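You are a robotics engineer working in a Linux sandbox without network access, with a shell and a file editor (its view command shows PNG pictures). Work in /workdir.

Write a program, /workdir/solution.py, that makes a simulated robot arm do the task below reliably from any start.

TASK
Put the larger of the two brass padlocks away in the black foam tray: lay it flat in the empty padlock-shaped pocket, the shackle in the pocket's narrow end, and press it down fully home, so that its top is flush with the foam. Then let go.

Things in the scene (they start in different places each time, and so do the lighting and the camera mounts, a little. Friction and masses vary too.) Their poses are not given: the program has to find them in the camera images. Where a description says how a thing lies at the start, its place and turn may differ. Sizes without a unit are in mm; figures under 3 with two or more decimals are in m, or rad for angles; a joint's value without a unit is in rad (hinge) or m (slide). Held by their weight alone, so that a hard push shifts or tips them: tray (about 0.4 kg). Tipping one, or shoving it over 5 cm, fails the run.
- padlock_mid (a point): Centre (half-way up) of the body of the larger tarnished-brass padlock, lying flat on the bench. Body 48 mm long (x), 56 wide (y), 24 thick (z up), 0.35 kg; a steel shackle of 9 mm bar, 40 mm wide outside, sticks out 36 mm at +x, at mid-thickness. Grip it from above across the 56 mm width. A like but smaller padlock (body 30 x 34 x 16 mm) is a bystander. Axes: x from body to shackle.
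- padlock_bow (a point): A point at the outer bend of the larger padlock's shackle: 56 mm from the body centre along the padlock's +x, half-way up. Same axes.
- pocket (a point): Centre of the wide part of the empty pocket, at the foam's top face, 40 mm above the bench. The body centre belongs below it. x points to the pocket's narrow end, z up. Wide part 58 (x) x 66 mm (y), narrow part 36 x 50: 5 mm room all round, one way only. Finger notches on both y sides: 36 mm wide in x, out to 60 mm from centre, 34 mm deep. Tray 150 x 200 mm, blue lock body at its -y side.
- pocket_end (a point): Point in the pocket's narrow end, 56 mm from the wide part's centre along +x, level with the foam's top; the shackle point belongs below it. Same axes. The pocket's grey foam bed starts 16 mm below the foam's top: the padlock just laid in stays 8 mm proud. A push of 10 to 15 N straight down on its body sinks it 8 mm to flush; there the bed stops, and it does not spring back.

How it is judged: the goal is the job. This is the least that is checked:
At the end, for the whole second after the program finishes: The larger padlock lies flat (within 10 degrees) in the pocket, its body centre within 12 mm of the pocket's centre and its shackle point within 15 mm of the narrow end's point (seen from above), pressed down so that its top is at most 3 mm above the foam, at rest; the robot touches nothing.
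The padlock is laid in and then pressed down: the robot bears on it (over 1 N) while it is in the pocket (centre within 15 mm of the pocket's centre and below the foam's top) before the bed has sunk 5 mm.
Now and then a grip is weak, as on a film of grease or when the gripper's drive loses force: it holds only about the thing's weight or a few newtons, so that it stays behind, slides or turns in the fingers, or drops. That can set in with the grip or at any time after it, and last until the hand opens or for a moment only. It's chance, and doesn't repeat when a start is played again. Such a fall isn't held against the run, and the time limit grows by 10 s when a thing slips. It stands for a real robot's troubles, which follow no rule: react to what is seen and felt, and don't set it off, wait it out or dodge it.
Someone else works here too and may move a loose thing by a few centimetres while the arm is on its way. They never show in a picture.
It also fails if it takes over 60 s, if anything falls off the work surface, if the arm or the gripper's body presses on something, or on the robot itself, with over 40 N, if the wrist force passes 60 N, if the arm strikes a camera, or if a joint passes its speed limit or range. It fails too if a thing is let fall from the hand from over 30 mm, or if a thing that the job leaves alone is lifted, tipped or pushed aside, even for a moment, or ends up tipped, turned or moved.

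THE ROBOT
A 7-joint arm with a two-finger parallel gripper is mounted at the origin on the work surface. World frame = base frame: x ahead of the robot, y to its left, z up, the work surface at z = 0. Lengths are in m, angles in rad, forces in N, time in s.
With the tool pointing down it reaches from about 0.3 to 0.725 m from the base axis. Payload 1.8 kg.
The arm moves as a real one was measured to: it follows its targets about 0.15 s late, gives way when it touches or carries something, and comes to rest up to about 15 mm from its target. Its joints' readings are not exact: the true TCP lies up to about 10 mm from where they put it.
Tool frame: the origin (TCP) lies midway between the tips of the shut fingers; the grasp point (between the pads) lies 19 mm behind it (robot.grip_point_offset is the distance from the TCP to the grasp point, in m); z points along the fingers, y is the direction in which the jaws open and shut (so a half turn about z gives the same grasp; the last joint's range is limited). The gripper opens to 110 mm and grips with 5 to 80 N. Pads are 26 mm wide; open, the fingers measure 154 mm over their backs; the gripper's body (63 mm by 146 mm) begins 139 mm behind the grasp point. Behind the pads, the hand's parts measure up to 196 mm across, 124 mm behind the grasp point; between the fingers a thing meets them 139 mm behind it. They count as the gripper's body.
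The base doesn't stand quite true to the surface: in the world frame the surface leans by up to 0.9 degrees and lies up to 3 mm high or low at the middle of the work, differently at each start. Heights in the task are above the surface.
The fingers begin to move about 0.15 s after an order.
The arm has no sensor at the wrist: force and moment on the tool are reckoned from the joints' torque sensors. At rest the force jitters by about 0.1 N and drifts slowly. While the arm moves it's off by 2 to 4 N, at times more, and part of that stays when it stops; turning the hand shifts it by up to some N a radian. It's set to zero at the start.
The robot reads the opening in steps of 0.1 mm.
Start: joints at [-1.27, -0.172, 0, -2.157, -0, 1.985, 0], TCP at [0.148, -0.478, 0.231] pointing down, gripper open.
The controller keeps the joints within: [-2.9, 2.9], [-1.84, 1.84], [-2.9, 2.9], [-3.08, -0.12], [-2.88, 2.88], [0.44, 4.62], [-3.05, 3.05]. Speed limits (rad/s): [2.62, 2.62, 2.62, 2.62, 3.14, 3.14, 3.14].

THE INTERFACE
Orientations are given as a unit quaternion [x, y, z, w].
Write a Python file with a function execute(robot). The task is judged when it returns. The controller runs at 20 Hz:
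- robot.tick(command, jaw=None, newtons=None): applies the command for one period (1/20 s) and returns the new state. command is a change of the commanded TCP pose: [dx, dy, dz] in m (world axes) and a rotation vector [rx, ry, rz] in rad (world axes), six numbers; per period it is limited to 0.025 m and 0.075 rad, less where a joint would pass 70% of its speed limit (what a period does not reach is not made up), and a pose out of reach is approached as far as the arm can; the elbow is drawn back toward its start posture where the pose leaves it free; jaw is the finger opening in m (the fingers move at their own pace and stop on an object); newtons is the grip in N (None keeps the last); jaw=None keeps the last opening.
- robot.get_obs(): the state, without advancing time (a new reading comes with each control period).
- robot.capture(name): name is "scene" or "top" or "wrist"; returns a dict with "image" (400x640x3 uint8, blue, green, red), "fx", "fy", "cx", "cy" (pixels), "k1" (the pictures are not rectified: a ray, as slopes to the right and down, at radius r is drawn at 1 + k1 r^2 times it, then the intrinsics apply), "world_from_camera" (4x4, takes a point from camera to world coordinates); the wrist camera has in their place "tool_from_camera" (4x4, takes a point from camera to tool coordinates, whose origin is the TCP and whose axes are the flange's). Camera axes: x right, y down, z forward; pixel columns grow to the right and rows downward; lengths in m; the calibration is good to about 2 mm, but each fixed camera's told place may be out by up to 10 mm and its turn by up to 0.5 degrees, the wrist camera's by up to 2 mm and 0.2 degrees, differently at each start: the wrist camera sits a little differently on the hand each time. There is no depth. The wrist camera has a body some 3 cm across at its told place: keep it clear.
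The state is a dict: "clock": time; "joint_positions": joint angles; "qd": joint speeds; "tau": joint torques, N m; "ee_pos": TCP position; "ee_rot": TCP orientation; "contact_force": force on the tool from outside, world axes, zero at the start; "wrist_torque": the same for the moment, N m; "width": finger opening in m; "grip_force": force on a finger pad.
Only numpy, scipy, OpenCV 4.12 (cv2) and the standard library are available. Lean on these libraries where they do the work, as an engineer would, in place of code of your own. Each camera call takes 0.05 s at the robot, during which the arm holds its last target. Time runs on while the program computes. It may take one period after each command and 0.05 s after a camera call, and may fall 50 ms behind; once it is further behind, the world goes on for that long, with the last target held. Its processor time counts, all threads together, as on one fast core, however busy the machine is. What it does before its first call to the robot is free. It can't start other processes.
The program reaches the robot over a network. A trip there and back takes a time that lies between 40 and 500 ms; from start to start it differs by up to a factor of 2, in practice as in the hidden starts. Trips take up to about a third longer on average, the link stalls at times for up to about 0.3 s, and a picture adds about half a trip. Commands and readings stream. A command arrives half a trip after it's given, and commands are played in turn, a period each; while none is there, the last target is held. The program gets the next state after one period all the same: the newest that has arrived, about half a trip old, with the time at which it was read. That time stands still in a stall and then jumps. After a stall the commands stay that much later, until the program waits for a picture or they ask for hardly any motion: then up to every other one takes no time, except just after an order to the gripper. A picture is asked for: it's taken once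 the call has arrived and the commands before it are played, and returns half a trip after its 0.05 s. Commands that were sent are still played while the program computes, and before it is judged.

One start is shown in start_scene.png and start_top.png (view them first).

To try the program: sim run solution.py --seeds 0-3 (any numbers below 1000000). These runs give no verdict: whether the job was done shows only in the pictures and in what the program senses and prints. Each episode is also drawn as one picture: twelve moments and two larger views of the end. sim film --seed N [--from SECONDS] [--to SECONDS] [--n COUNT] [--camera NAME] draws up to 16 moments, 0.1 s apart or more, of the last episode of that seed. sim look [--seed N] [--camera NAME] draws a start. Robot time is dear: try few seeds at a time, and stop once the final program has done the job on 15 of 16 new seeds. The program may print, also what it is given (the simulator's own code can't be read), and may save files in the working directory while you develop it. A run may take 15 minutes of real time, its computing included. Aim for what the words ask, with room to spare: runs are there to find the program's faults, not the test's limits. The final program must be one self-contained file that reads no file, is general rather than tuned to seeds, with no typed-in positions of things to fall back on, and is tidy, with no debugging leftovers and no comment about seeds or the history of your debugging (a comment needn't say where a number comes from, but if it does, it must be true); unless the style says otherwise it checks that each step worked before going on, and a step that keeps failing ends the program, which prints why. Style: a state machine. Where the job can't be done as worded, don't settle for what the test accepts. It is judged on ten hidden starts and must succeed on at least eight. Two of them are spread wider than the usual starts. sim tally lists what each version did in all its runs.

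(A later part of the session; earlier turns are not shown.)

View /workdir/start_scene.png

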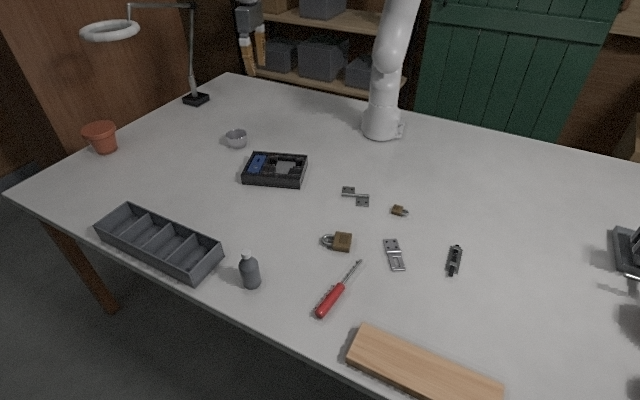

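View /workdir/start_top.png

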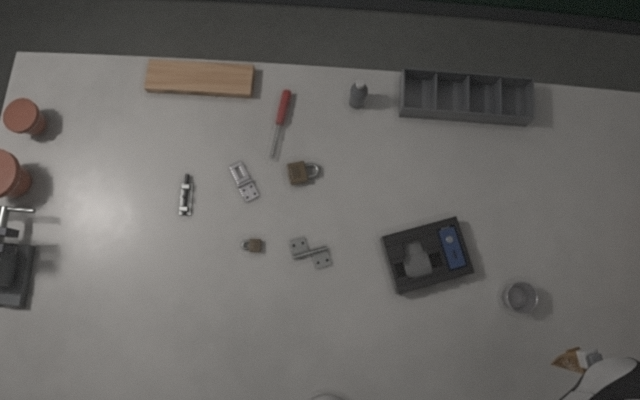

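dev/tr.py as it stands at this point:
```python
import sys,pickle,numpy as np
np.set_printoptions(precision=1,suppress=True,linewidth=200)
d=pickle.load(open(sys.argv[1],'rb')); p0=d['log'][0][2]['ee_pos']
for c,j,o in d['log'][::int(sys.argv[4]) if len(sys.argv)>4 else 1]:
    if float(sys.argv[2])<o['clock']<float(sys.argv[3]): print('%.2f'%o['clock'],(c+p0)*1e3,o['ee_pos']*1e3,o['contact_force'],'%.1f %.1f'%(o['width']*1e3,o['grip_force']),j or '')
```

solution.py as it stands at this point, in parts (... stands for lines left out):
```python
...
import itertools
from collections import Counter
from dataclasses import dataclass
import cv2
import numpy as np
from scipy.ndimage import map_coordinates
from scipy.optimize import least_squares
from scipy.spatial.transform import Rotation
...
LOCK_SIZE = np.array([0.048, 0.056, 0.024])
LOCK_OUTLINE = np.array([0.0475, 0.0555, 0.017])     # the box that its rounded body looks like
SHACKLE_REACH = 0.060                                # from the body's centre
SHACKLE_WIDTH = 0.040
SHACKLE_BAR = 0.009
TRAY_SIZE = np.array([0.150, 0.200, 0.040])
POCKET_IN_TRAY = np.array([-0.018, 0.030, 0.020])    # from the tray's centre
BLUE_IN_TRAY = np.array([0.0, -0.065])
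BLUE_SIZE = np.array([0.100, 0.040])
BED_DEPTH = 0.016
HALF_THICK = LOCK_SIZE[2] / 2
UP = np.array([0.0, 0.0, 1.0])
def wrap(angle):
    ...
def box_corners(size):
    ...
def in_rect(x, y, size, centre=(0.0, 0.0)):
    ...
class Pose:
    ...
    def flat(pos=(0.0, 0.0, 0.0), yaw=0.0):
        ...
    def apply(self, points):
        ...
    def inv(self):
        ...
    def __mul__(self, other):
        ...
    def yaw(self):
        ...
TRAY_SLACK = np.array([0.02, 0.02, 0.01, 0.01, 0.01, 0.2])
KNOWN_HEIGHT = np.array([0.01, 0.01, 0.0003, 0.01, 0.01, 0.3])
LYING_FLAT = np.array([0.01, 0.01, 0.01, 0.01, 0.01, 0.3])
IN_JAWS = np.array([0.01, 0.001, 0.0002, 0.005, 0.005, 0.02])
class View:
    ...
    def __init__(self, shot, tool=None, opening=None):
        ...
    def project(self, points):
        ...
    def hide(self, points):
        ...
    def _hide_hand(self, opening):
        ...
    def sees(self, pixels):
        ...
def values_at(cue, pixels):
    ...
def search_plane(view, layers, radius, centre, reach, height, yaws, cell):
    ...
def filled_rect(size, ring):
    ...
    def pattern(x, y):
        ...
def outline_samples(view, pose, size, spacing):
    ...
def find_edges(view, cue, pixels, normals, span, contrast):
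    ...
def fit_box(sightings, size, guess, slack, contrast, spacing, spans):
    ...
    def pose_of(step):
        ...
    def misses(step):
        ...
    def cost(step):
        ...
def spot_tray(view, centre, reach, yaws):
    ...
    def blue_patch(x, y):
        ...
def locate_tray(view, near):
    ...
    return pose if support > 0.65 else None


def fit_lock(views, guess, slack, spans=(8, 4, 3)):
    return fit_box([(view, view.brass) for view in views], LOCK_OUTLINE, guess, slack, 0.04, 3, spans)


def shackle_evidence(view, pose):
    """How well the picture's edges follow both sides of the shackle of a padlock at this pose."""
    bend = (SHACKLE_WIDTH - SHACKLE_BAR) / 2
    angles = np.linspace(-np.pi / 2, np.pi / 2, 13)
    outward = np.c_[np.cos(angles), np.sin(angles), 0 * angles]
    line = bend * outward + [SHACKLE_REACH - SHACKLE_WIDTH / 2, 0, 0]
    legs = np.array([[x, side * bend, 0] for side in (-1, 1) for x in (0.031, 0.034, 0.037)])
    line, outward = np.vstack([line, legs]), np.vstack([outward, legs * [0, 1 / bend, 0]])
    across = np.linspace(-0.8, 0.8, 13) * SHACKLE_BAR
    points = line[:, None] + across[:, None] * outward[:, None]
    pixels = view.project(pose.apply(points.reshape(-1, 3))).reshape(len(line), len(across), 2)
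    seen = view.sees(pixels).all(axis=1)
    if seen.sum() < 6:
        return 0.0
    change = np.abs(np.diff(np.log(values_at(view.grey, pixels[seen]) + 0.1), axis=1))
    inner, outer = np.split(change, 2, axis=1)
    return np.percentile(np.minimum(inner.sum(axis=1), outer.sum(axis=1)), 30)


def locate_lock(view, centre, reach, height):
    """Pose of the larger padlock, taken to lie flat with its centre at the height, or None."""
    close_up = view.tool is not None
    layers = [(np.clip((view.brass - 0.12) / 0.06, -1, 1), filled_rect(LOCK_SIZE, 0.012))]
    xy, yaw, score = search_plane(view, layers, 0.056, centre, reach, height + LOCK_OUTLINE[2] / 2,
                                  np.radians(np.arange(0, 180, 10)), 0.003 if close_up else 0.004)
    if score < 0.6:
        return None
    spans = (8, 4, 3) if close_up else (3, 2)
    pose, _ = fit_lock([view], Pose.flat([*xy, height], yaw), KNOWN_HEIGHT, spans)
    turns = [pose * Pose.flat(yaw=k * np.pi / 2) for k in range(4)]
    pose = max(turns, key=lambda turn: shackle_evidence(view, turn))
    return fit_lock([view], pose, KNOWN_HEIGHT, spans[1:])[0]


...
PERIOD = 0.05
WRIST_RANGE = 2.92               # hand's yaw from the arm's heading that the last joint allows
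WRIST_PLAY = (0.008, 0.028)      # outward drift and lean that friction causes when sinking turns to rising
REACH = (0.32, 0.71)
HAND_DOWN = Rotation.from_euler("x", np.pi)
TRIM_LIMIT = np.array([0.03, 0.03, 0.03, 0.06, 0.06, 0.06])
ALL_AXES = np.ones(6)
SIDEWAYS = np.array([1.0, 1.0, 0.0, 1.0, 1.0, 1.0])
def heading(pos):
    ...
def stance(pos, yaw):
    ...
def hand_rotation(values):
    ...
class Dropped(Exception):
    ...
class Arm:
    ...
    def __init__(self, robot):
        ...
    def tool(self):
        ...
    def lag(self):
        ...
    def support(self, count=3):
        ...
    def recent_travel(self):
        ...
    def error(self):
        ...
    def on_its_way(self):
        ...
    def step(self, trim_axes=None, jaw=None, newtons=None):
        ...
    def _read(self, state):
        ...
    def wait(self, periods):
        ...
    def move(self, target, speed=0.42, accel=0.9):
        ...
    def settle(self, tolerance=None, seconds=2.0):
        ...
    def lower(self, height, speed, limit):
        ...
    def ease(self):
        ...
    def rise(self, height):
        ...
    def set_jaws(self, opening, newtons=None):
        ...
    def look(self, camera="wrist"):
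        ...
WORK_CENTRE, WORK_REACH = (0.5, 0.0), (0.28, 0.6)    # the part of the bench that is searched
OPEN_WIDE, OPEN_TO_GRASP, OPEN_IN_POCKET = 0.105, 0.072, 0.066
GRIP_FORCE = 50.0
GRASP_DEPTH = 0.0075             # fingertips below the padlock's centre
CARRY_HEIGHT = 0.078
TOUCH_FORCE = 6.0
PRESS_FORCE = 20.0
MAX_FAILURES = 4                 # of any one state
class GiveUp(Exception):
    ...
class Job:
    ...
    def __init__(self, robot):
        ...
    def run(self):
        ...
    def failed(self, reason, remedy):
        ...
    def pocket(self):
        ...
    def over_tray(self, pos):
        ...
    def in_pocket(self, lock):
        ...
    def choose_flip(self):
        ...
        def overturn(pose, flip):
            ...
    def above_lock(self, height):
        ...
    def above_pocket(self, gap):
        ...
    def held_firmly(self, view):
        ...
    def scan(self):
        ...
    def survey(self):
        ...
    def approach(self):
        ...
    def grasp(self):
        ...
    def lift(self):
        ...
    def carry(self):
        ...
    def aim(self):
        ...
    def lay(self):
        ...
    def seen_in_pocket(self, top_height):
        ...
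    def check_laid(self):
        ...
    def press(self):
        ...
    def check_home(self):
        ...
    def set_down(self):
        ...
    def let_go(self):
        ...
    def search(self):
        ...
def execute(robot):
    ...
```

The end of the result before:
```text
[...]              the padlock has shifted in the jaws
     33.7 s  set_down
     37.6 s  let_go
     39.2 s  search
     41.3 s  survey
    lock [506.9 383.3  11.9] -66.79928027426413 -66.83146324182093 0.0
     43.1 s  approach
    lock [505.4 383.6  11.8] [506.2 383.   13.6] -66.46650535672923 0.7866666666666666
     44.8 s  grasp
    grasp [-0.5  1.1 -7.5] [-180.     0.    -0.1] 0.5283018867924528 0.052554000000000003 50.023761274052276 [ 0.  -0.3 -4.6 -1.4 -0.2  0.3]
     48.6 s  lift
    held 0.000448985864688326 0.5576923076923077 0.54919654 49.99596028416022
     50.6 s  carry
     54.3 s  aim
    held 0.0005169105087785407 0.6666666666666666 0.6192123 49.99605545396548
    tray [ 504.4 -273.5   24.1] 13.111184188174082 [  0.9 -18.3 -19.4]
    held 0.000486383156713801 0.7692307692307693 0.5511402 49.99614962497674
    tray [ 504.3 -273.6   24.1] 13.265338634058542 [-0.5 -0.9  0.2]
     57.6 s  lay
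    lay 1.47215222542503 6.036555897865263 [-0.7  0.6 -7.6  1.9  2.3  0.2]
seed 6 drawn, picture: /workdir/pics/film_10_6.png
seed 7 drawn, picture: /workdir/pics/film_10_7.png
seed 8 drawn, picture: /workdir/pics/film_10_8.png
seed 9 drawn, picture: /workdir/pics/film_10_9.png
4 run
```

```bash
cd /workdir; ls data; cat > dev/t5.py <<'E'
import sys,pickle,glob,time; sys.path.insert(0,'.')
from solution import *
np.set_printoptions(precision=1,suppress=True,linewidth=200)
def wv(c): o=c['obs']; return View(c,Pose(o['ee_pos'],Rotation.from_quat(o['ee_rot'])),o['width'])
a=[];b=[]
H=Pose(np.array([0,0,-0.008]),HAND_DOWN)
for f in sorted(glob.glob('data/r_*')):
    d=pickle.load(open(f,'rb'))
    cs=[c for c in d['caps'] if c['name']=='wrist' and 0.05<c['obs']['width']<0.06]
    for c in cs[:4]:
        v=wv(c); p,s=fit_lock([v],v.tool*H,IN_JAWS); print(f,(v.tool.inv()*p).pos*1e3,round(s,2))
        u=np.array([255,140])
        pts,n=outline_samples(v,p,LOCK_OUTLINE,3); px=v.project(p.apply(pts)); e,vi,fo=find_edges(v,v.brass,px,n,3,0.04)
        l=[]
        for im in (c['image']*1.4,cv2.cvtColor(v.brass*400+60,cv2.COLOR_GRAY2BGR)):
            o=cv2.resize(np.clip(im[u[1]:u[1]+150,u[0]:u[0]+120],0,255).astype(np.uint8),None,fx=2,fy=2,interpolation=cv2.INTER_CUBIC)
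            l.append(o)
        for q in px[vi]: cv2.circle(o,tuple(((q-u+.5)*2).astype(int)),1,(0,255,0),-1)
        for q in e[fo]: cv2.circle(o,tuple(((q-u+.5)*2).astype(int)),1,(0,0,255),-1)
        a.append(np.hstack(l))
while len(a)%4:a.append(a[0]*0)
cv2.imwrite('pics/m.png',np.vstack([np.hstack(a[i:i+4]) for i in range(0,len(a),4)]))
E
python3 dev/t5.py
```

View /workdir/pics/m.png

```text
p0_2166841.pkl
p1_2168142.pkl
p1_2168167.pkl
r_921723360.pkl
r_921723403.pkl
r_921723657.pkl
r_921760802.pkl
r_921763228.pkl
data/r_921723360.pkl [-2.6 -0.  -8. ] 0.76
data/r_921723360.pkl [-2.6 -0.  -8. ] 0.71
data/r_921723360.pkl [-3.2 -0.  -8. ] 0.53
data/r_921723360.pkl [-5.7  0.6 -7.9] 0.68
data/r_921723403.pkl [-1.6 -0.  -8. ] 0.75
data/r_921723403.pkl [-1.5 -0.  -8. ] 0.83
data/r_921723403.pkl [-1.7 -0.  -8. ] 0.71
data/r_921723403.pkl [-3.4  0.3 -8. ] 0.5
data/r_921723657.pkl [-1.8 -0.  -8.1] 0.88
data/r_921723657.pkl [-1.6 -0.  -8. ] 0.9
data/r_921723657.pkl [-1.1 -0.  -7.9] 0.83
data/r_921723657.pkl [-1.2 -0.  -7.9] 0.81
data/r_921760802.pkl [ 1.  -0.9 -8.1] 0.91
data/r_921760802.pkl [ 1.2 -0.8 -8. ] 0.93
data/r_921760802.pkl [-0.7 -0.  -7.9] 0.5
data/r_921760802.pkl [-1.  0. -8.] 0.65
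data/r_921763228.pkl [ 1.4 -0.9 -8. ] 0.89
data/r_921763228.pkl [ 1.7 -0.8 -8. ] 0.91
data/r_921763228.pkl [-0.4  0.1 -7.9] 0.39
data/r_921763228.pkl [ 0.8 -0.7 -8. ] 0.67
```

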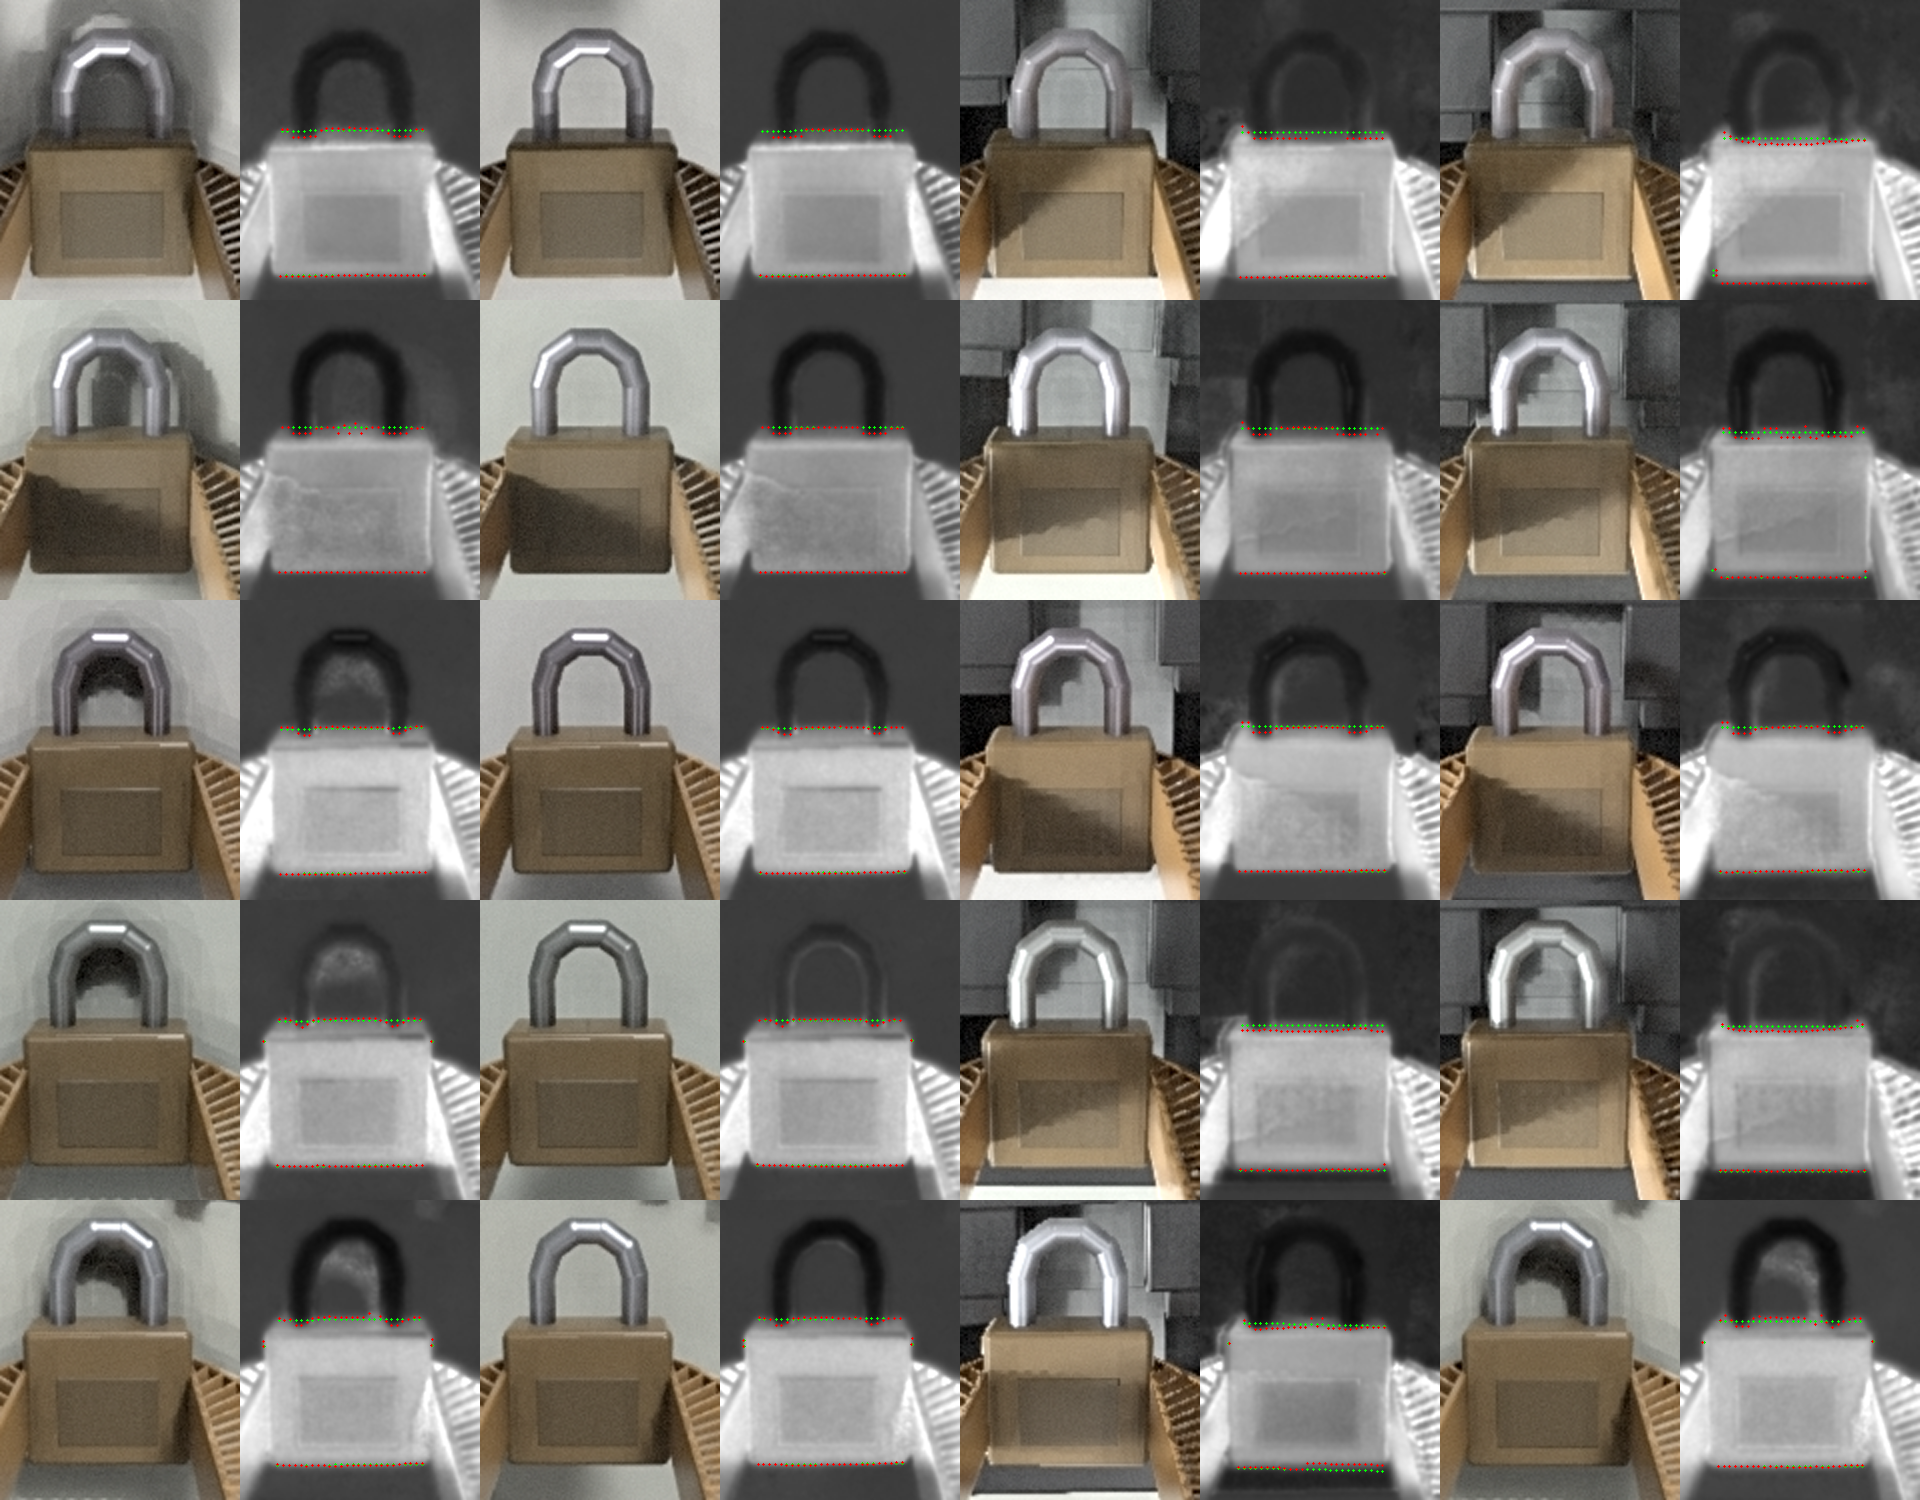

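```bash
cd /workdir; python3 - <<'E'
s=open('solution.py').read()
old=s[s.index('def shackle_evidence'):s.index('    across = np.linspace(-0.8')]
new='''def shackle_line():
    """Points along the middle of the shackle's bar, and the outward direction at each."""
    bend = (SHACKLE_WIDTH - SHACKLE_BAR) / 2
    angles = np.linspace(-np.pi / 2, np.pi / 2, 13)
    outward = np.c_[np.cos(angles), np.sin(angles), 0 * angles]
    arc = bend * outward + [SHACKLE_REACH - SHACKLE_WIDTH / 2, 0, 0]
    legs = np.array([[x, side * bend, 0] for side in (-1, 1) for x in (0.031, 0.034, 0.037)])
    return np.vstack([arc, legs]), np.vstack([outward, legs * [0, 1 / bend, 0]])


def shackle_evidence(view, pose):
    """How well the picture's edges follow both sides of the shackle of a padlock at this pose."""
    line, outward = shackle_line()
'''
s=s.replace(old,new)
s=s.replace('''def locate_lock(view''','''def shift_in_jaws(view, held):
    """How far the gripped padlock seems shifted in its own plane from the held pose, and the match's strength.

    Goes by brightness edges, the shackle's and the body's far one, which hold up against any background.
    """
    line, outward = shackle_line()
    away = np.sign(held.rot.apply([-1.0, 0.0, 0.0])[0])
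    far_edge = np.array([[away * LOCK_OUTLINE[0] / 2, y, LOCK_OUTLINE[2] / 2] for y in np.linspace(-0.02, 0.02, 14)])
    points = np.vstack([line + outward * SHACKLE_BAR / 2, line - outward * SHACKLE_BAR / 2, far_edge])
    normals = np.vstack([outward, outward, np.tile([1.0, 0.0, 0.0], (len(far_edge), 1))])
    shifts = 0.0005 * np.mgrid[-20:21, -8:9, 0:1].reshape(3, -1).T
    pose = view.tool * held
    inner, outer = (values_at(view.grey, view.project(pose.apply((shifts[:, None] + side).reshape(-1, 3))))
                    for side in (points - 0.0008 * normals, points + 0.0008 * normals))
    strength = np.tanh(np.abs(np.log((inner + 0.1) / (outer + 0.1))) / 0.15).reshape(len(shifts), -1).mean(axis=1)
    return shifts[strength.argmax()], strength.max()


def locate_lock(view''')
s=s.replace("away = np.sign(held.rot.apply([-1.0, 0.0, 0.0])[0])","away = -np.sign(held.rot.apply([1.0, 0.0, 0.0])[0])")
open('solution.py','w').write(s)
E
cat > dev/t6.py <<'E'
import sys,pickle,glob,time; sys.path.insert(0,'.')
from solution import *
np.set_printoptions(precision=1,suppress=True,linewidth=200)
def wv(c): o=c['obs']; return View(c,Pose(o['ee_pos'],Rotation.from_quat(o['ee_rot'])),o['width'])
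H=Pose(np.array([0,0,-0.008]),HAND_DOWN)
for f in sorted(glob.glob('data/r_*')):
    d=pickle.load(open(f,'rb'))
    cs=[c for c in d['caps'] if c['name']=='wrist' and 0.05<c['obs']['width']<0.06]
    for c in cs:
        v=wv(c); p,s=fit_lock([v],v.tool*H,IN_JAWS); sh,st=shift_in_jaws(v,H)
        print(f,(v.tool.inv()*p).pos*1e3,sh*1e3,round(st,2),'off 20mm:',round(shift_in_jaws(v,H*Pose.flat([0.02,0,0]))[1],2))
E
python3 dev/t6.py;  python3 dev/tr.py data/r_921760802.pkl 6.6 29 3
```

```text
data/r_921723360.pkl [-2.6 -0.  -8. ] [-2.5  0.   0. ] 0.78 off 20mm: 0.43
data/r_921723360.pkl [-2.6 -0.  -8. ] [-2.5 -0.5  0. ] 0.93 off 20mm: 0.32
data/r_921723360.pkl [-3.2 -0.  -8. ] [-2.5  0.   0. ] 0.84 off 20mm: 0.44
data/r_921723360.pkl [-5.7  0.6 -7.9] [-5.  -0.5  0. ] 0.84 off 20mm: 0.49
data/r_921723360.pkl [-6.3  0.6 -8. ] [-3.5  0.   0. ] 0.96 off 20mm: 0.56
data/r_921723403.pkl [-1.6 -0.  -8. ] [-1.5 -0.5  0. ] 0.84 off 20mm: 0.37
data/r_921723403.pkl [-1.5 -0.  -8. ] [-1.5  1.   0. ] 0.94 off 20mm: 0.33
data/r_921723403.pkl [-1.7 -0.  -8. ] [-2.   0.5  0. ] 0.92 off 20mm: 0.44
data/r_921723403.pkl [-3.4  0.3 -8. ] [-2.   0.5  0. ] 0.83 off 20mm: 0.52
data/r_921723403.pkl [-4.3  0.8 -7.9] [-2.   1.5  0. ] 0.95 off 20mm: 0.58
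data/r_921723657.pkl [-1.8 -0.  -8.1] [-1.  0.  0.] 0.87 off 20mm: 0.38
data/r_921723657.pkl [-1.6 -0.  -8. ] [-2.5  0.   0. ] 0.95 off 20mm: 0.31
data/r_921723657.pkl [-1.1 -0.  -7.9] [-1.5  0.5  0. ] 0.96 off 20mm: 0.46
data/r_921723657.pkl [-1.2 -0.  -7.9] [-1.   0.5  0. ] 0.83 off 20mm: 0.57
data/r_921723657.pkl [-1. -0. -8.] [-2.5  0.   0. ] 0.86 off 20mm: 0.58
data/r_921760802.pkl [ 1.  -0.9 -8.1] [0.5 1.  0. ] 0.86 off 20mm: 0.47
data/r_921760802.pkl [ 1.2 -0.8 -8. ] [0.5 1.  0. ] 0.96 off 20mm: 0.43
data/r_921760802.pkl [-0.7 -0.  -7.9] [1.  1.5 0. ] 0.88 off 20mm: 0.51
data/r_921760802.pkl [-1.  0. -8.] [1.  0.5 0. ] 0.88 off 20mm: 0.55
data/r_921763228.pkl [ 1.4 -0.9 -8. ] [2.5 1.  0. ] 0.81 off 20mm: 0.47
data/r_921763228.pkl [ 1.7 -0.8 -8. ] [1.  1.5 0. ] 0.92 off 20mm: 0.43
data/r_921763228.pkl [-0.4  0.1 -7.9] [1. 1. 0.] 0.83 off 20mm: 0.56
data/r_921763228.pkl [ 0.8 -0.7 -8. ] [2. 1. 0.] 0.81 off 20mm: 0.5
data/r_921763228.pkl [ 1.2 -0.7 -8. ] [1.  1.5 0. ] 0.92 off 20mm: 0.46
data/r_921763228.pkl [-0.2 -0.4 -8. ] [1.5 1.  0. ] 0.85 off 20mm: 0.54
data/r_921763228.pkl [-1.  -0.  -7.9] [1.5 1.  0. ] 0.86 off 20mm: 0.52
6.71 [451.7 177.7  53.1] [444.6 178.3  53.1] [-2.9 -1.4  2.1] 72.0 0.0 
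6.86 [451.9 177.9  43.5] [444.6 178.2  53.1] [-3.  -1.6  2. ] 72.0 0.0 
7.01 [452.  178.   36.7] [444.5 178.   52.8] [-3.2 -1.7  2.1] 72.0 0.0 
7.16 [452.  178.   36.7] [444.3 177.9  47.5] [-3.5 -1.7  1.8] 72.0 0.0 
7.31 [452.  178.   36.7] [444.3 178.3  38. ] [-2.9 -1.   1.8] 72.0 0.0 
7.46 [455.9 177.8  37.2] [444.4 178.4  34.9] [-3.6 -0.7  2.4] 72.0 0.0 
7.61 [458.1 177.7  38. ] [445.1 178.7  35.1] [-3.8 -1.5  2.1] 72.0 0.0 
7.76 [457.7 177.5  38. ] [448.8 178.7  35.8] [-5.1 -1.3 -0.5] 72.0 0.0 
7.91 [457.9 177.3  37.9] [451.2 178.8  36.3] [-5.1 -1.6  0.1] 72.0 0.0 
8.06 [458.4 177.1  36.3] [451.5 178.5  36.3] [-4.1 -2.  -0.3] 72.0 0.0 
8.20 [458.3 177.2  31.1] [451.7 178.1  36.3] [-5.  -2.5 -1.2] 72.0 0.0 
8.36 [458.1 177.2  25.8] [452.3 177.9  36.3] [-3.5 -2.5  0.4] 72.0 0.0 
8.51 [458.1 177.3  20.6] [451.8 177.6  33.4] [-4.2 -2.1  1.3] 72.0 0.0 
8.66 [458.6 177.5  15.3] [451.  177.4  27.3] [-3.7 -1.9  1. ] 72.0 0.0 
8.81 [458.9 177.7  10.1] [451.2 177.5  21.5] [-3.6 -0.4 -0.4] 72.0 0.0 
8.96 [458.7 177.7   8. ] [451.8 177.7  16.3] [-3.1 -0.8  2. ] 72.0 0.0 
9.10 [458.6 177.7   7.9] [452.2 177.9  11.5] [-3.4 -0.8  0. ] 72.0 0.0 
9.26 [458.6 177.7   6.9] [452.2 178.1   8. ] [-4.3 -2.1  0.5] 72.0 0.0 
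9.40 [458.6 177.7   6.9] [452.5 178.1   7.8] [-4.6 -2.2  0.7] 72.0 0.0 
9.56 [458.6 177.7   6.9] [452.6 178.1   7.8] [-4.8 -1.5  1. ] 71.5 0.0 
9.71 [458.6 177.7   6.9] [452.8 177.9   7.8] [-5.5 -1.9  2.6] 53.8 49.9 
10.12 [457.9 177.4   7.2] [452.8 177.9   7.8] [-5.7 -1.7  5.1] 53.8 49.9 
10.27 [452.  175.1   9.6] [452.9 177.9   7.8] [-5.8 -1.8  4.9] 53.8 49.9 
10.43 [451.2 174.8  12.6] [452.8 177.9   7.8] [-5.7 -1.7  4.9] 53.8 49.9 
10.57 [451.2 174.8  24.4] [452.9 177.9   7.8] [-5.4 -1.3  3.6] 53.8 49.9 
10.72 [451.2 174.8  41.6] [453.  178.    8.1] [-4.7 -1.8 -2.6] 53.8 49.9 
10.88 [451.2 174.8  59.6] [453.8 177.6  12.7] [-3.4 -1.6 -5.1] 53.8 49.9 
11.03 [451.2 174.8  73.7] [456.  177.3  29.8] [-3.1 -0.  -5.2] 53.8 49.9 
11.18 [451.2 174.8  79.4] [457.2 176.7  51.9] [-2.1 -1.4 -4.3] 53.8 49.9 
11.32 [451.2 174.8  79.4] [455.9 175.4  68.2] [-2.4 -2.6 -4. ] 53.8 49.9 
11.37 [451.2 174.8  79.4] [455.4 175.1  70.9] [-2.8 -2.5 -3.9] 53.8 49.9 
11.37 [451.2 174.8  79.4] [455.4 175.1  70.9] [-2.8 -2.5 -3.9] 53.8 49.9 
11.78 [451.2 174.8  79.4] [453.7 174.1  74. ] [-1.4 -2.9 -3.8] 53.8 49.9 
12.42 [454.7 171.   79.4] [453.6 174.2  74. ] [-1.4 -3.1 -4.1] 53.8 49.9 
12.57 [464.4 160.2  79.4] [453.7 173.9  74. ] [-2.  -1.6 -4.3] 53.8 49.9 
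12.72 [478.8 142.6  79.4] [455.4 169.7  74. ] [-4.4  1.4 -2.5] 53.8 49.9 
12.87 [496.4 118.6  79.4] [462.5 158.3  75.4] [-5.5  1.6 -3.2] 53.8 49.9 
13.02 [515.4  88.6  79.4] [477.1 139.8  77.1] [-5.   0.5 -2.4] 53.8 49.9 
13.16 [534.1  53.3  79.4] [494.7 115.5  77.3] [-3.9  1.1 -2.1] 53.8 49.9 
13.31 [551.2  13.7  79.4] [514.8  83.8  76.8] [-4.1  0.4 -3.6] 53.8 49.9 
13.47 [565.3 -28.8  79.4] [534.9  45.   76.6] [-3.2  0.5 -4.1] 53.8 49.9 
13.62 [575.8 -72.1  79.4] [551.4   4.1  76.8] [-3.   2.2 -3.4] 53.8 49.9 
13.77 [ 582.5 -114.3   79.4] [564.7 -39.3  76.9] [-3.3  1.5 -3.9] 53.8 49.9 
13.91 [ 585.8 -153.    79.4] [573.8 -80.7  76.8] [-2.3  2.6 -3.5] 53.8 49.9 
14.07 [ 586.6 -185.8   79.4] [ 580.1 -125.4   76.6] [-2.5  1.8 -4.2] 53.8 49.9 
14.22 [ 585.9 -210.5   79.4] [ 582.7 -163.6   76.3] [-3.2  1.4 -2.6] 53.8 49.9 
14.37 [ 585.1 -225.    79.4] [ 583.1 -195.4   76. ] [-2.1  2.3 -5.5] 53.8 49.9 
14.52 [ 584.9 -227.9   79.4] [ 582.6 -218.6   75.6] [-1.8  2.1 -3.8] 53.8 49.9 
14.67 [ 584.9 -227.9   79.4] [ 582.2 -231.8   75.1] [-1.3  0.8 -3.1] 53.8 49.9 
14.82 [ 584.9 -227.9   79.4] [ 582.7 -233.8   74.8] [-1.6 -0.  -2.5] 53.8 49.9 
14.97 [ 584.9 -227.9   79.4] [ 584.3 -229.9   74.4] [-2.  -0.5 -4.1] 53.8 49.9 
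15.12 [ 584.9 -227.9   79.4] [ 584.8 -228.8   74. ] [-1.8  0.3 -3.1] 53.8 49.9 
15.58 [ 586.  -228.9   76.2] [ 585.9 -227.7   73.7] [-3.2 -0.1 -2.8] 53.8 49.9 
15.73 [ 588.7 -231.1   68.8] [ 585.9 -227.5   73.6] [-3.2 -0.6 -3. ] 53.8 49.9 
15.88 [ 591.5 -233.5   60.8] [ 585.6 -226.9   72.1] [-2.6  1.6 -1.9] 53.8 49.9 
16.03 [ 593.3 -235.1   55.8] [ 584.4 -227.5   65.7] [-2.2  1.  -2. ] 53.8 49.9 
16.18 [ 593.4 -235.2   55.4] [ 584.4 -228.9   57.2] [-2.5  2.1 -2.5] 53.8 49.9 
16.33 [ 593.4 -235.2   55.4] [ 586.1 -230.3   50.6] [-1.3  0.3 -2.4] 53.8 49.9 
16.48 [ 593.3 -236.4   56.7] [ 587.8 -230.8   49.9] [-2.4  1.5 -2.4] 53.8 49.9 
16.63 [ 592.3 -238.2   58.2] [ 588.9 -231.1   50.7] [-3.2  0.8 -3.3] 53.8 49.9 
16.78 [ 591.5 -238.6   58.5] [ 589.8 -232.7   51.7] [-1.4  1.7 -4. ] 53.8 49.9 
16.93 [ 590.  -237.8   58.1] [ 592.1 -235.5   54.3] [-2.6  1.3 -4.5] 53.8 49.9 
17.08 [ 587.8 -237.4   57.8] [ 592.3 -236.2   54.5] [-2.   0.9 -4.3] 53.8 49.9 
17.23 [ 586.8 -237.3   58.1] [ 590.7 -235.6   53.4] [-0.8  1.7 -2.8] 53.8 49.9 
17.38 [ 586.8 -237.3   58.6] [ 588.8 -235.1   53.1] [-1.4  1.  -3.3] 53.8 49.9 
17.53 [ 586.3 -237.2   58.6] [ 588.1 -235.2   53.5] [-0.7  0.9 -3.9] 53.8 49.9 
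17.68 [ 585.8 -237.    58.5] [ 588.1 -235.2   54. ] [-0.3  1.  -3.7] 53.8 49.9 
18.10 [ 584.5 -237.5   56.2] [ 586.9 -234.9   53.7] [-1.5  1.2 -2.7] 53.8 49.9 
18.25 [ 584.4 -237.5   52.9] [ 586.9 -235.    53.7] [-1.6  1.  -2.5] 53.8 49.9 
18.40 [ 584.6 -237.3   49.6] [ 586.  -235.5   52.2] [-1.4  0.1 -2.2] 53.8 49.9 
18.55 [ 584.7 -237.4   46.3] [ 584.4 -235.2   48.6] [-1.1  0.  -1.5] 53.8 49.9 
18.70 [ 585.8 -237.8   43. ] [ 582.9 -234.2   44.9] [-1.4  0.6 -1.8] 53.8 49.9 
18.85 [ 587.1 -238.4   39.7] [ 581.8 -233.6   42.1] [-0.3  0.8 -2.6] 53.8 49.9 
19.00 [ 588.5 -239.    36.4] [ 580.5 -233.4   39.5] [-1.4 -0.1 -4. ] 53.8 49.9 
19.15 [ 590.4 -239.6   33.1] [ 580.  -233.4   36.6] [-0.5 -0.5 -3.3] 53.8 49.9 
19.30 [ 591.6 -240.    30.6] [ 581.9 -234.2   33.4] [-1.2  2.  -3. ] 53.8 49.9 
19.45 [ 591.4 -239.8   30.6] [ 584.5 -235.2   30. ] [-2.1  1.1 -3.4] 53.8 49.9 
19.60 [ 590.9 -239.6   29.5] [ 586.9 -236.    29.2] [-4.   2.  -1.9] 53.7 49.9 
19.75 [ 590.4 -239.4   28. ] [ 587.2 -236.1   29.2] [-4.3  2.5 -1.6] 53.7 49.9 
19.90 [ 590.  -239.2   28. ] [ 587.4 -236.2   29. ] [-4.6  2.3  1.5] 53.7 49.9 
20.05 [ 589.8 -239.1   26.2] [ 587.9 -236.3   28.9] [-4.2  1.8  2.8] 53.7 49.9 
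20.20 [ 589.8 -239.1   28.5] [ 588.2 -236.4   28.8] [-3.9  2.1  4.3] 53.7 49.9 
20.35 [ 589.8 -239.1   33.4] [ 588.3 -236.5   28.8] [-3.6  2.   4.8] 53.7 49.9 
20.50 [ 589.8 -239.1   33.4] [ 588.5 -236.5   28.9] [-3.1  1.8  1.8] 53.7 49.9 
20.65 [ 589.8 -239.1   33.4] [ 588.5 -236.5   29. ] [-3.   1.8  0.7] 54.4 18.0 
20.80 [ 589.8 -239.1   33.4] [ 589.  -236.9   29.4] [-2.7  1.6  0.9] 65.4 0.0 
20.95 [ 589.  -238.8   33.7] [ 589.  -237.1   29.5] [-2.6  1.9  0.8] 66.0 0.0 
21.10 [ 583.1 -236.4   36. ] [ 589.  -237.    29.5] [-3.1  1.9  0.8] 66.0 0.0 
21.25 [ 582.4 -236.1   38.8] [ 589.1 -237.1   29.7] [-3.   1.5  0.6] 66.0 0.0 
21.40 [ 582.4 -236.1   49.2] [ 589.7 -237.1   31. ] [-2.1  0.9  0.5] 66.0 0.0 
21.55 [ 582.4 -236.1   62.4] [ 591.  -237.4   33.9] [-2.3  1.3 -1.2] 66.0 0.3 
21.70 [ 582.4 -236.1   72.7] [ 591.  -237.5   42.7] [-2.4  0.6 -1.4] 66.0 0.0 
21.84 [ 582.4 -236.1   75.2] [ 590.9 -237.1   57. ] [-1.3  1.6 -0.4] 66.0 0.0 
22.00 [ 582.4 -236.1   75.2] [ 589.9 -236.4   70.7] [-1.4  1.1 -0.2] 66.0 0.0 
22.15 [ 582.4 -236.1   75.2] [ 589.  -236.1   73.7] [-1.5  0.6 -2.9] 66.0 0.0 
22.61 [ 583.1 -236.4   74.7] [ 588.3 -235.9   73.5] [-1.2  1.4 -0.6] 66.0 0.0 
22.76 [ 589.2 -239.2   70.9] [ 588.3 -235.9   73.5] [-1.1  1.4 -0.7] 66.0 0.0 
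22.91 [ 591.6 -240.3   69.4] [ 588.3 -235.9   73.5] [-1.1  1.4 -0.3] 33.7 0.0 
23.06 [ 591.6 -240.3   69.4] [ 587.6 -236.2   72.1] [-1.7  1.2  0.4] 1.7 0.0 
23.21 [ 591.6 -240.3   69.4] [ 586.5 -236.1   69.6] [-0.5  1.5 -0.1] 0.5 0.0 
23.36 [ 592.3 -240.7   66.2] [ 586.5 -235.9   69.3] [-0.8  0.6 -0.8] 0.5 0.0 
23.51 [ 592.5 -240.9   63.5] [ 586.5 -235.8   69.2] [-2.  1. -1.] 0.5 0.0 
23.66 [ 592.8 -241.1   60.8] [ 585.8 -235.7   67.3] [0.1 0.6 1.3] 0.5 0.0 
23.80 [ 593.7 -241.4   58.1] [ 585.7 -235.7   64. ] [-1.   0.9  1. ] 0.5 0.0 
23.96 [ 594.1 -241.6   55.4] [ 585.9 -236.    60.8] [-2.9  1.  -0.3] 0.5 0.0 
24.11 [ 594.2 -241.6   52.7] [ 586.5 -236.3   58.3] [-2.5  1.4  0.7] 0.5 0.0 
24.26 [ 594.3 -241.7   50. ] [ 587.  -236.4   55.7] [-2.4  1.6  1.7] 0.5 0.0 
24.41 [ 594.4 -241.7   47.3] [ 587.2 -236.5   52.9] [-1.3  0.3 -0.6] 0.5 0.0 
24.56 [ 594.5 -241.6   44.6] [ 587.4 -236.6   50.3] [-2.4  1.2  1.5] 0.5 0.0 
24.71 [ 594.4 -241.6   41.9] [ 587.8 -236.8   49.4] [-3.1  0.5  4.3] 0.5 1.0 
24.86 [ 594.4 -241.6   39.2] [ 587.8 -236.8   49.1] [-2.7  0.8  6.7] 0.5 2.3 
25.01 [ 594.4 -241.6   36.5] [ 587.8 -236.8   48.9] [-2.6  0.7  9.6] 0.5 3.5 
25.16 [ 594.4 -241.6   33.8] [ 587.7 -236.8   48.6] [-3.2  1.3 11.3] 0.5 4.3 
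25.31 [ 594.4 -241.6   31.1] [ 587.7 -236.8   47.4] [-3.3  2.  13.1] 0.5 4.9 
25.46 [ 594.4 -241.6   28.4] [ 587.8 -236.8   45.5] [-4.3  1.  13.8] 0.5 5.2 
25.61 [ 594.4 -241.6   25.7] [ 587.8 -236.7   43.1] [-3.8  0.6 12.6] 0.5 5.3 
25.76 [ 594.4 -241.6   23. ] [ 587.8 -236.8   40.5] [-4.5  1.6 13.4] 0.5 6.4 
25.91 [ 594.4 -241.6   20.3] [ 587.9 -236.8   40.2] [-5.8  2.8 16.4] 0.5 7.9 
26.05 [ 594.4 -241.6   17.6] [ 587.9 -236.8   40.2] [-6.1  2.6 17.5] 0.5 8.3 
26.21 [ 594.4 -241.6   14.9] [ 587.8 -236.8   40. ] [-6.4  2.9 19.4] 0.5 9.4 
26.36 [ 594.4 -241.6   13.1] [ 587.8 -236.7   39.8] [-6.8  3.4 22. ] 0.5 10.6 
26.50 [ 594.4 -241.6   13.1] [ 587.8 -236.7   39.7] [-7.   3.4 24.2] 0.5 11.7 
26.66 [ 594.4 -241.6   13.1] [ 587.8 -236.7   39.7] [-6.8  3.3 24.6] 0.5 12.0 
26.81 [ 594.4 -241.6   16.7] [ 587.8 -236.7   39.6] [-6.9  3.5 24.5] 0.5 12.0 
26.96 [ 594.4 -241.6   29.8] [ 587.8 -236.7   39.7] [-6.8  3.4 24.5] 0.5 12.0 
27.11 [ 594.4 -241.6   40.8] [ 588.  -236.8   40. ] [-7.4  3.8 20.7] 0.5 10.0 
27.26 [ 591.8 -240.5   42.8] [ 589.  -237.1   40.9] [-4.3  0.9  7.7] 0.5 3.8 
27.41 [ 587.  -238.6   44.8] [ 589.6 -237.4   41.4] [-3.1  1.1  2.5] 0.5 1.3 
27.56 [ 587.  -238.6   50. ] [ 589.8 -237.5   41.6] [-2.3  0.8  0.3] 0.5 0.4 
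27.71 [ 587.  -238.6   61.4] [ 590.3 -237.6   42. ] [-1.8  0.2 -0.3] 0.5 0.0 
27.86 [ 587.  -238.6   72.9] [ 592.9 -238.5   45. ] [-2.3  1.  -1.1] 0.5 0.0 
28.01 [ 587.  -238.6   78.1] [ 595.1 -239.3   55.3] [-1.5  0.1 -1.5] 0.5 0.0 
28.16 [ 587.  -238.6   78.1] [ 595.4 -239.3   69.2] [-1.1  0.3  0.4] 0.5 0.0 
28.31 [ 587.  -238.6   78.1] [ 594.2 -238.8   76.4] [-0.7  1.4  0.1] 1.0 0.0 
28.46 [ 587.  -238.6   78.1] [ 593.4 -238.5   76.4] [-1.3  0.6 -1. ] 49.4 0.0 
28.61 [ 587.  -238.6   78.1] [ 593.2 -238.4   76.3] [-0.9  1.5 -0.5] 99.8 0.0 
28.76 [ 587.  -238.6   78.1] [ 593.2 -238.4   76.3] [-1.   1.4 -0.3] 104.8 0.0 
28.91 [ 587.  -238.6   78.1] [ 593.2 -238.5   76.3] [-1.1  1.6 -0.5] 105.0 0.0
```

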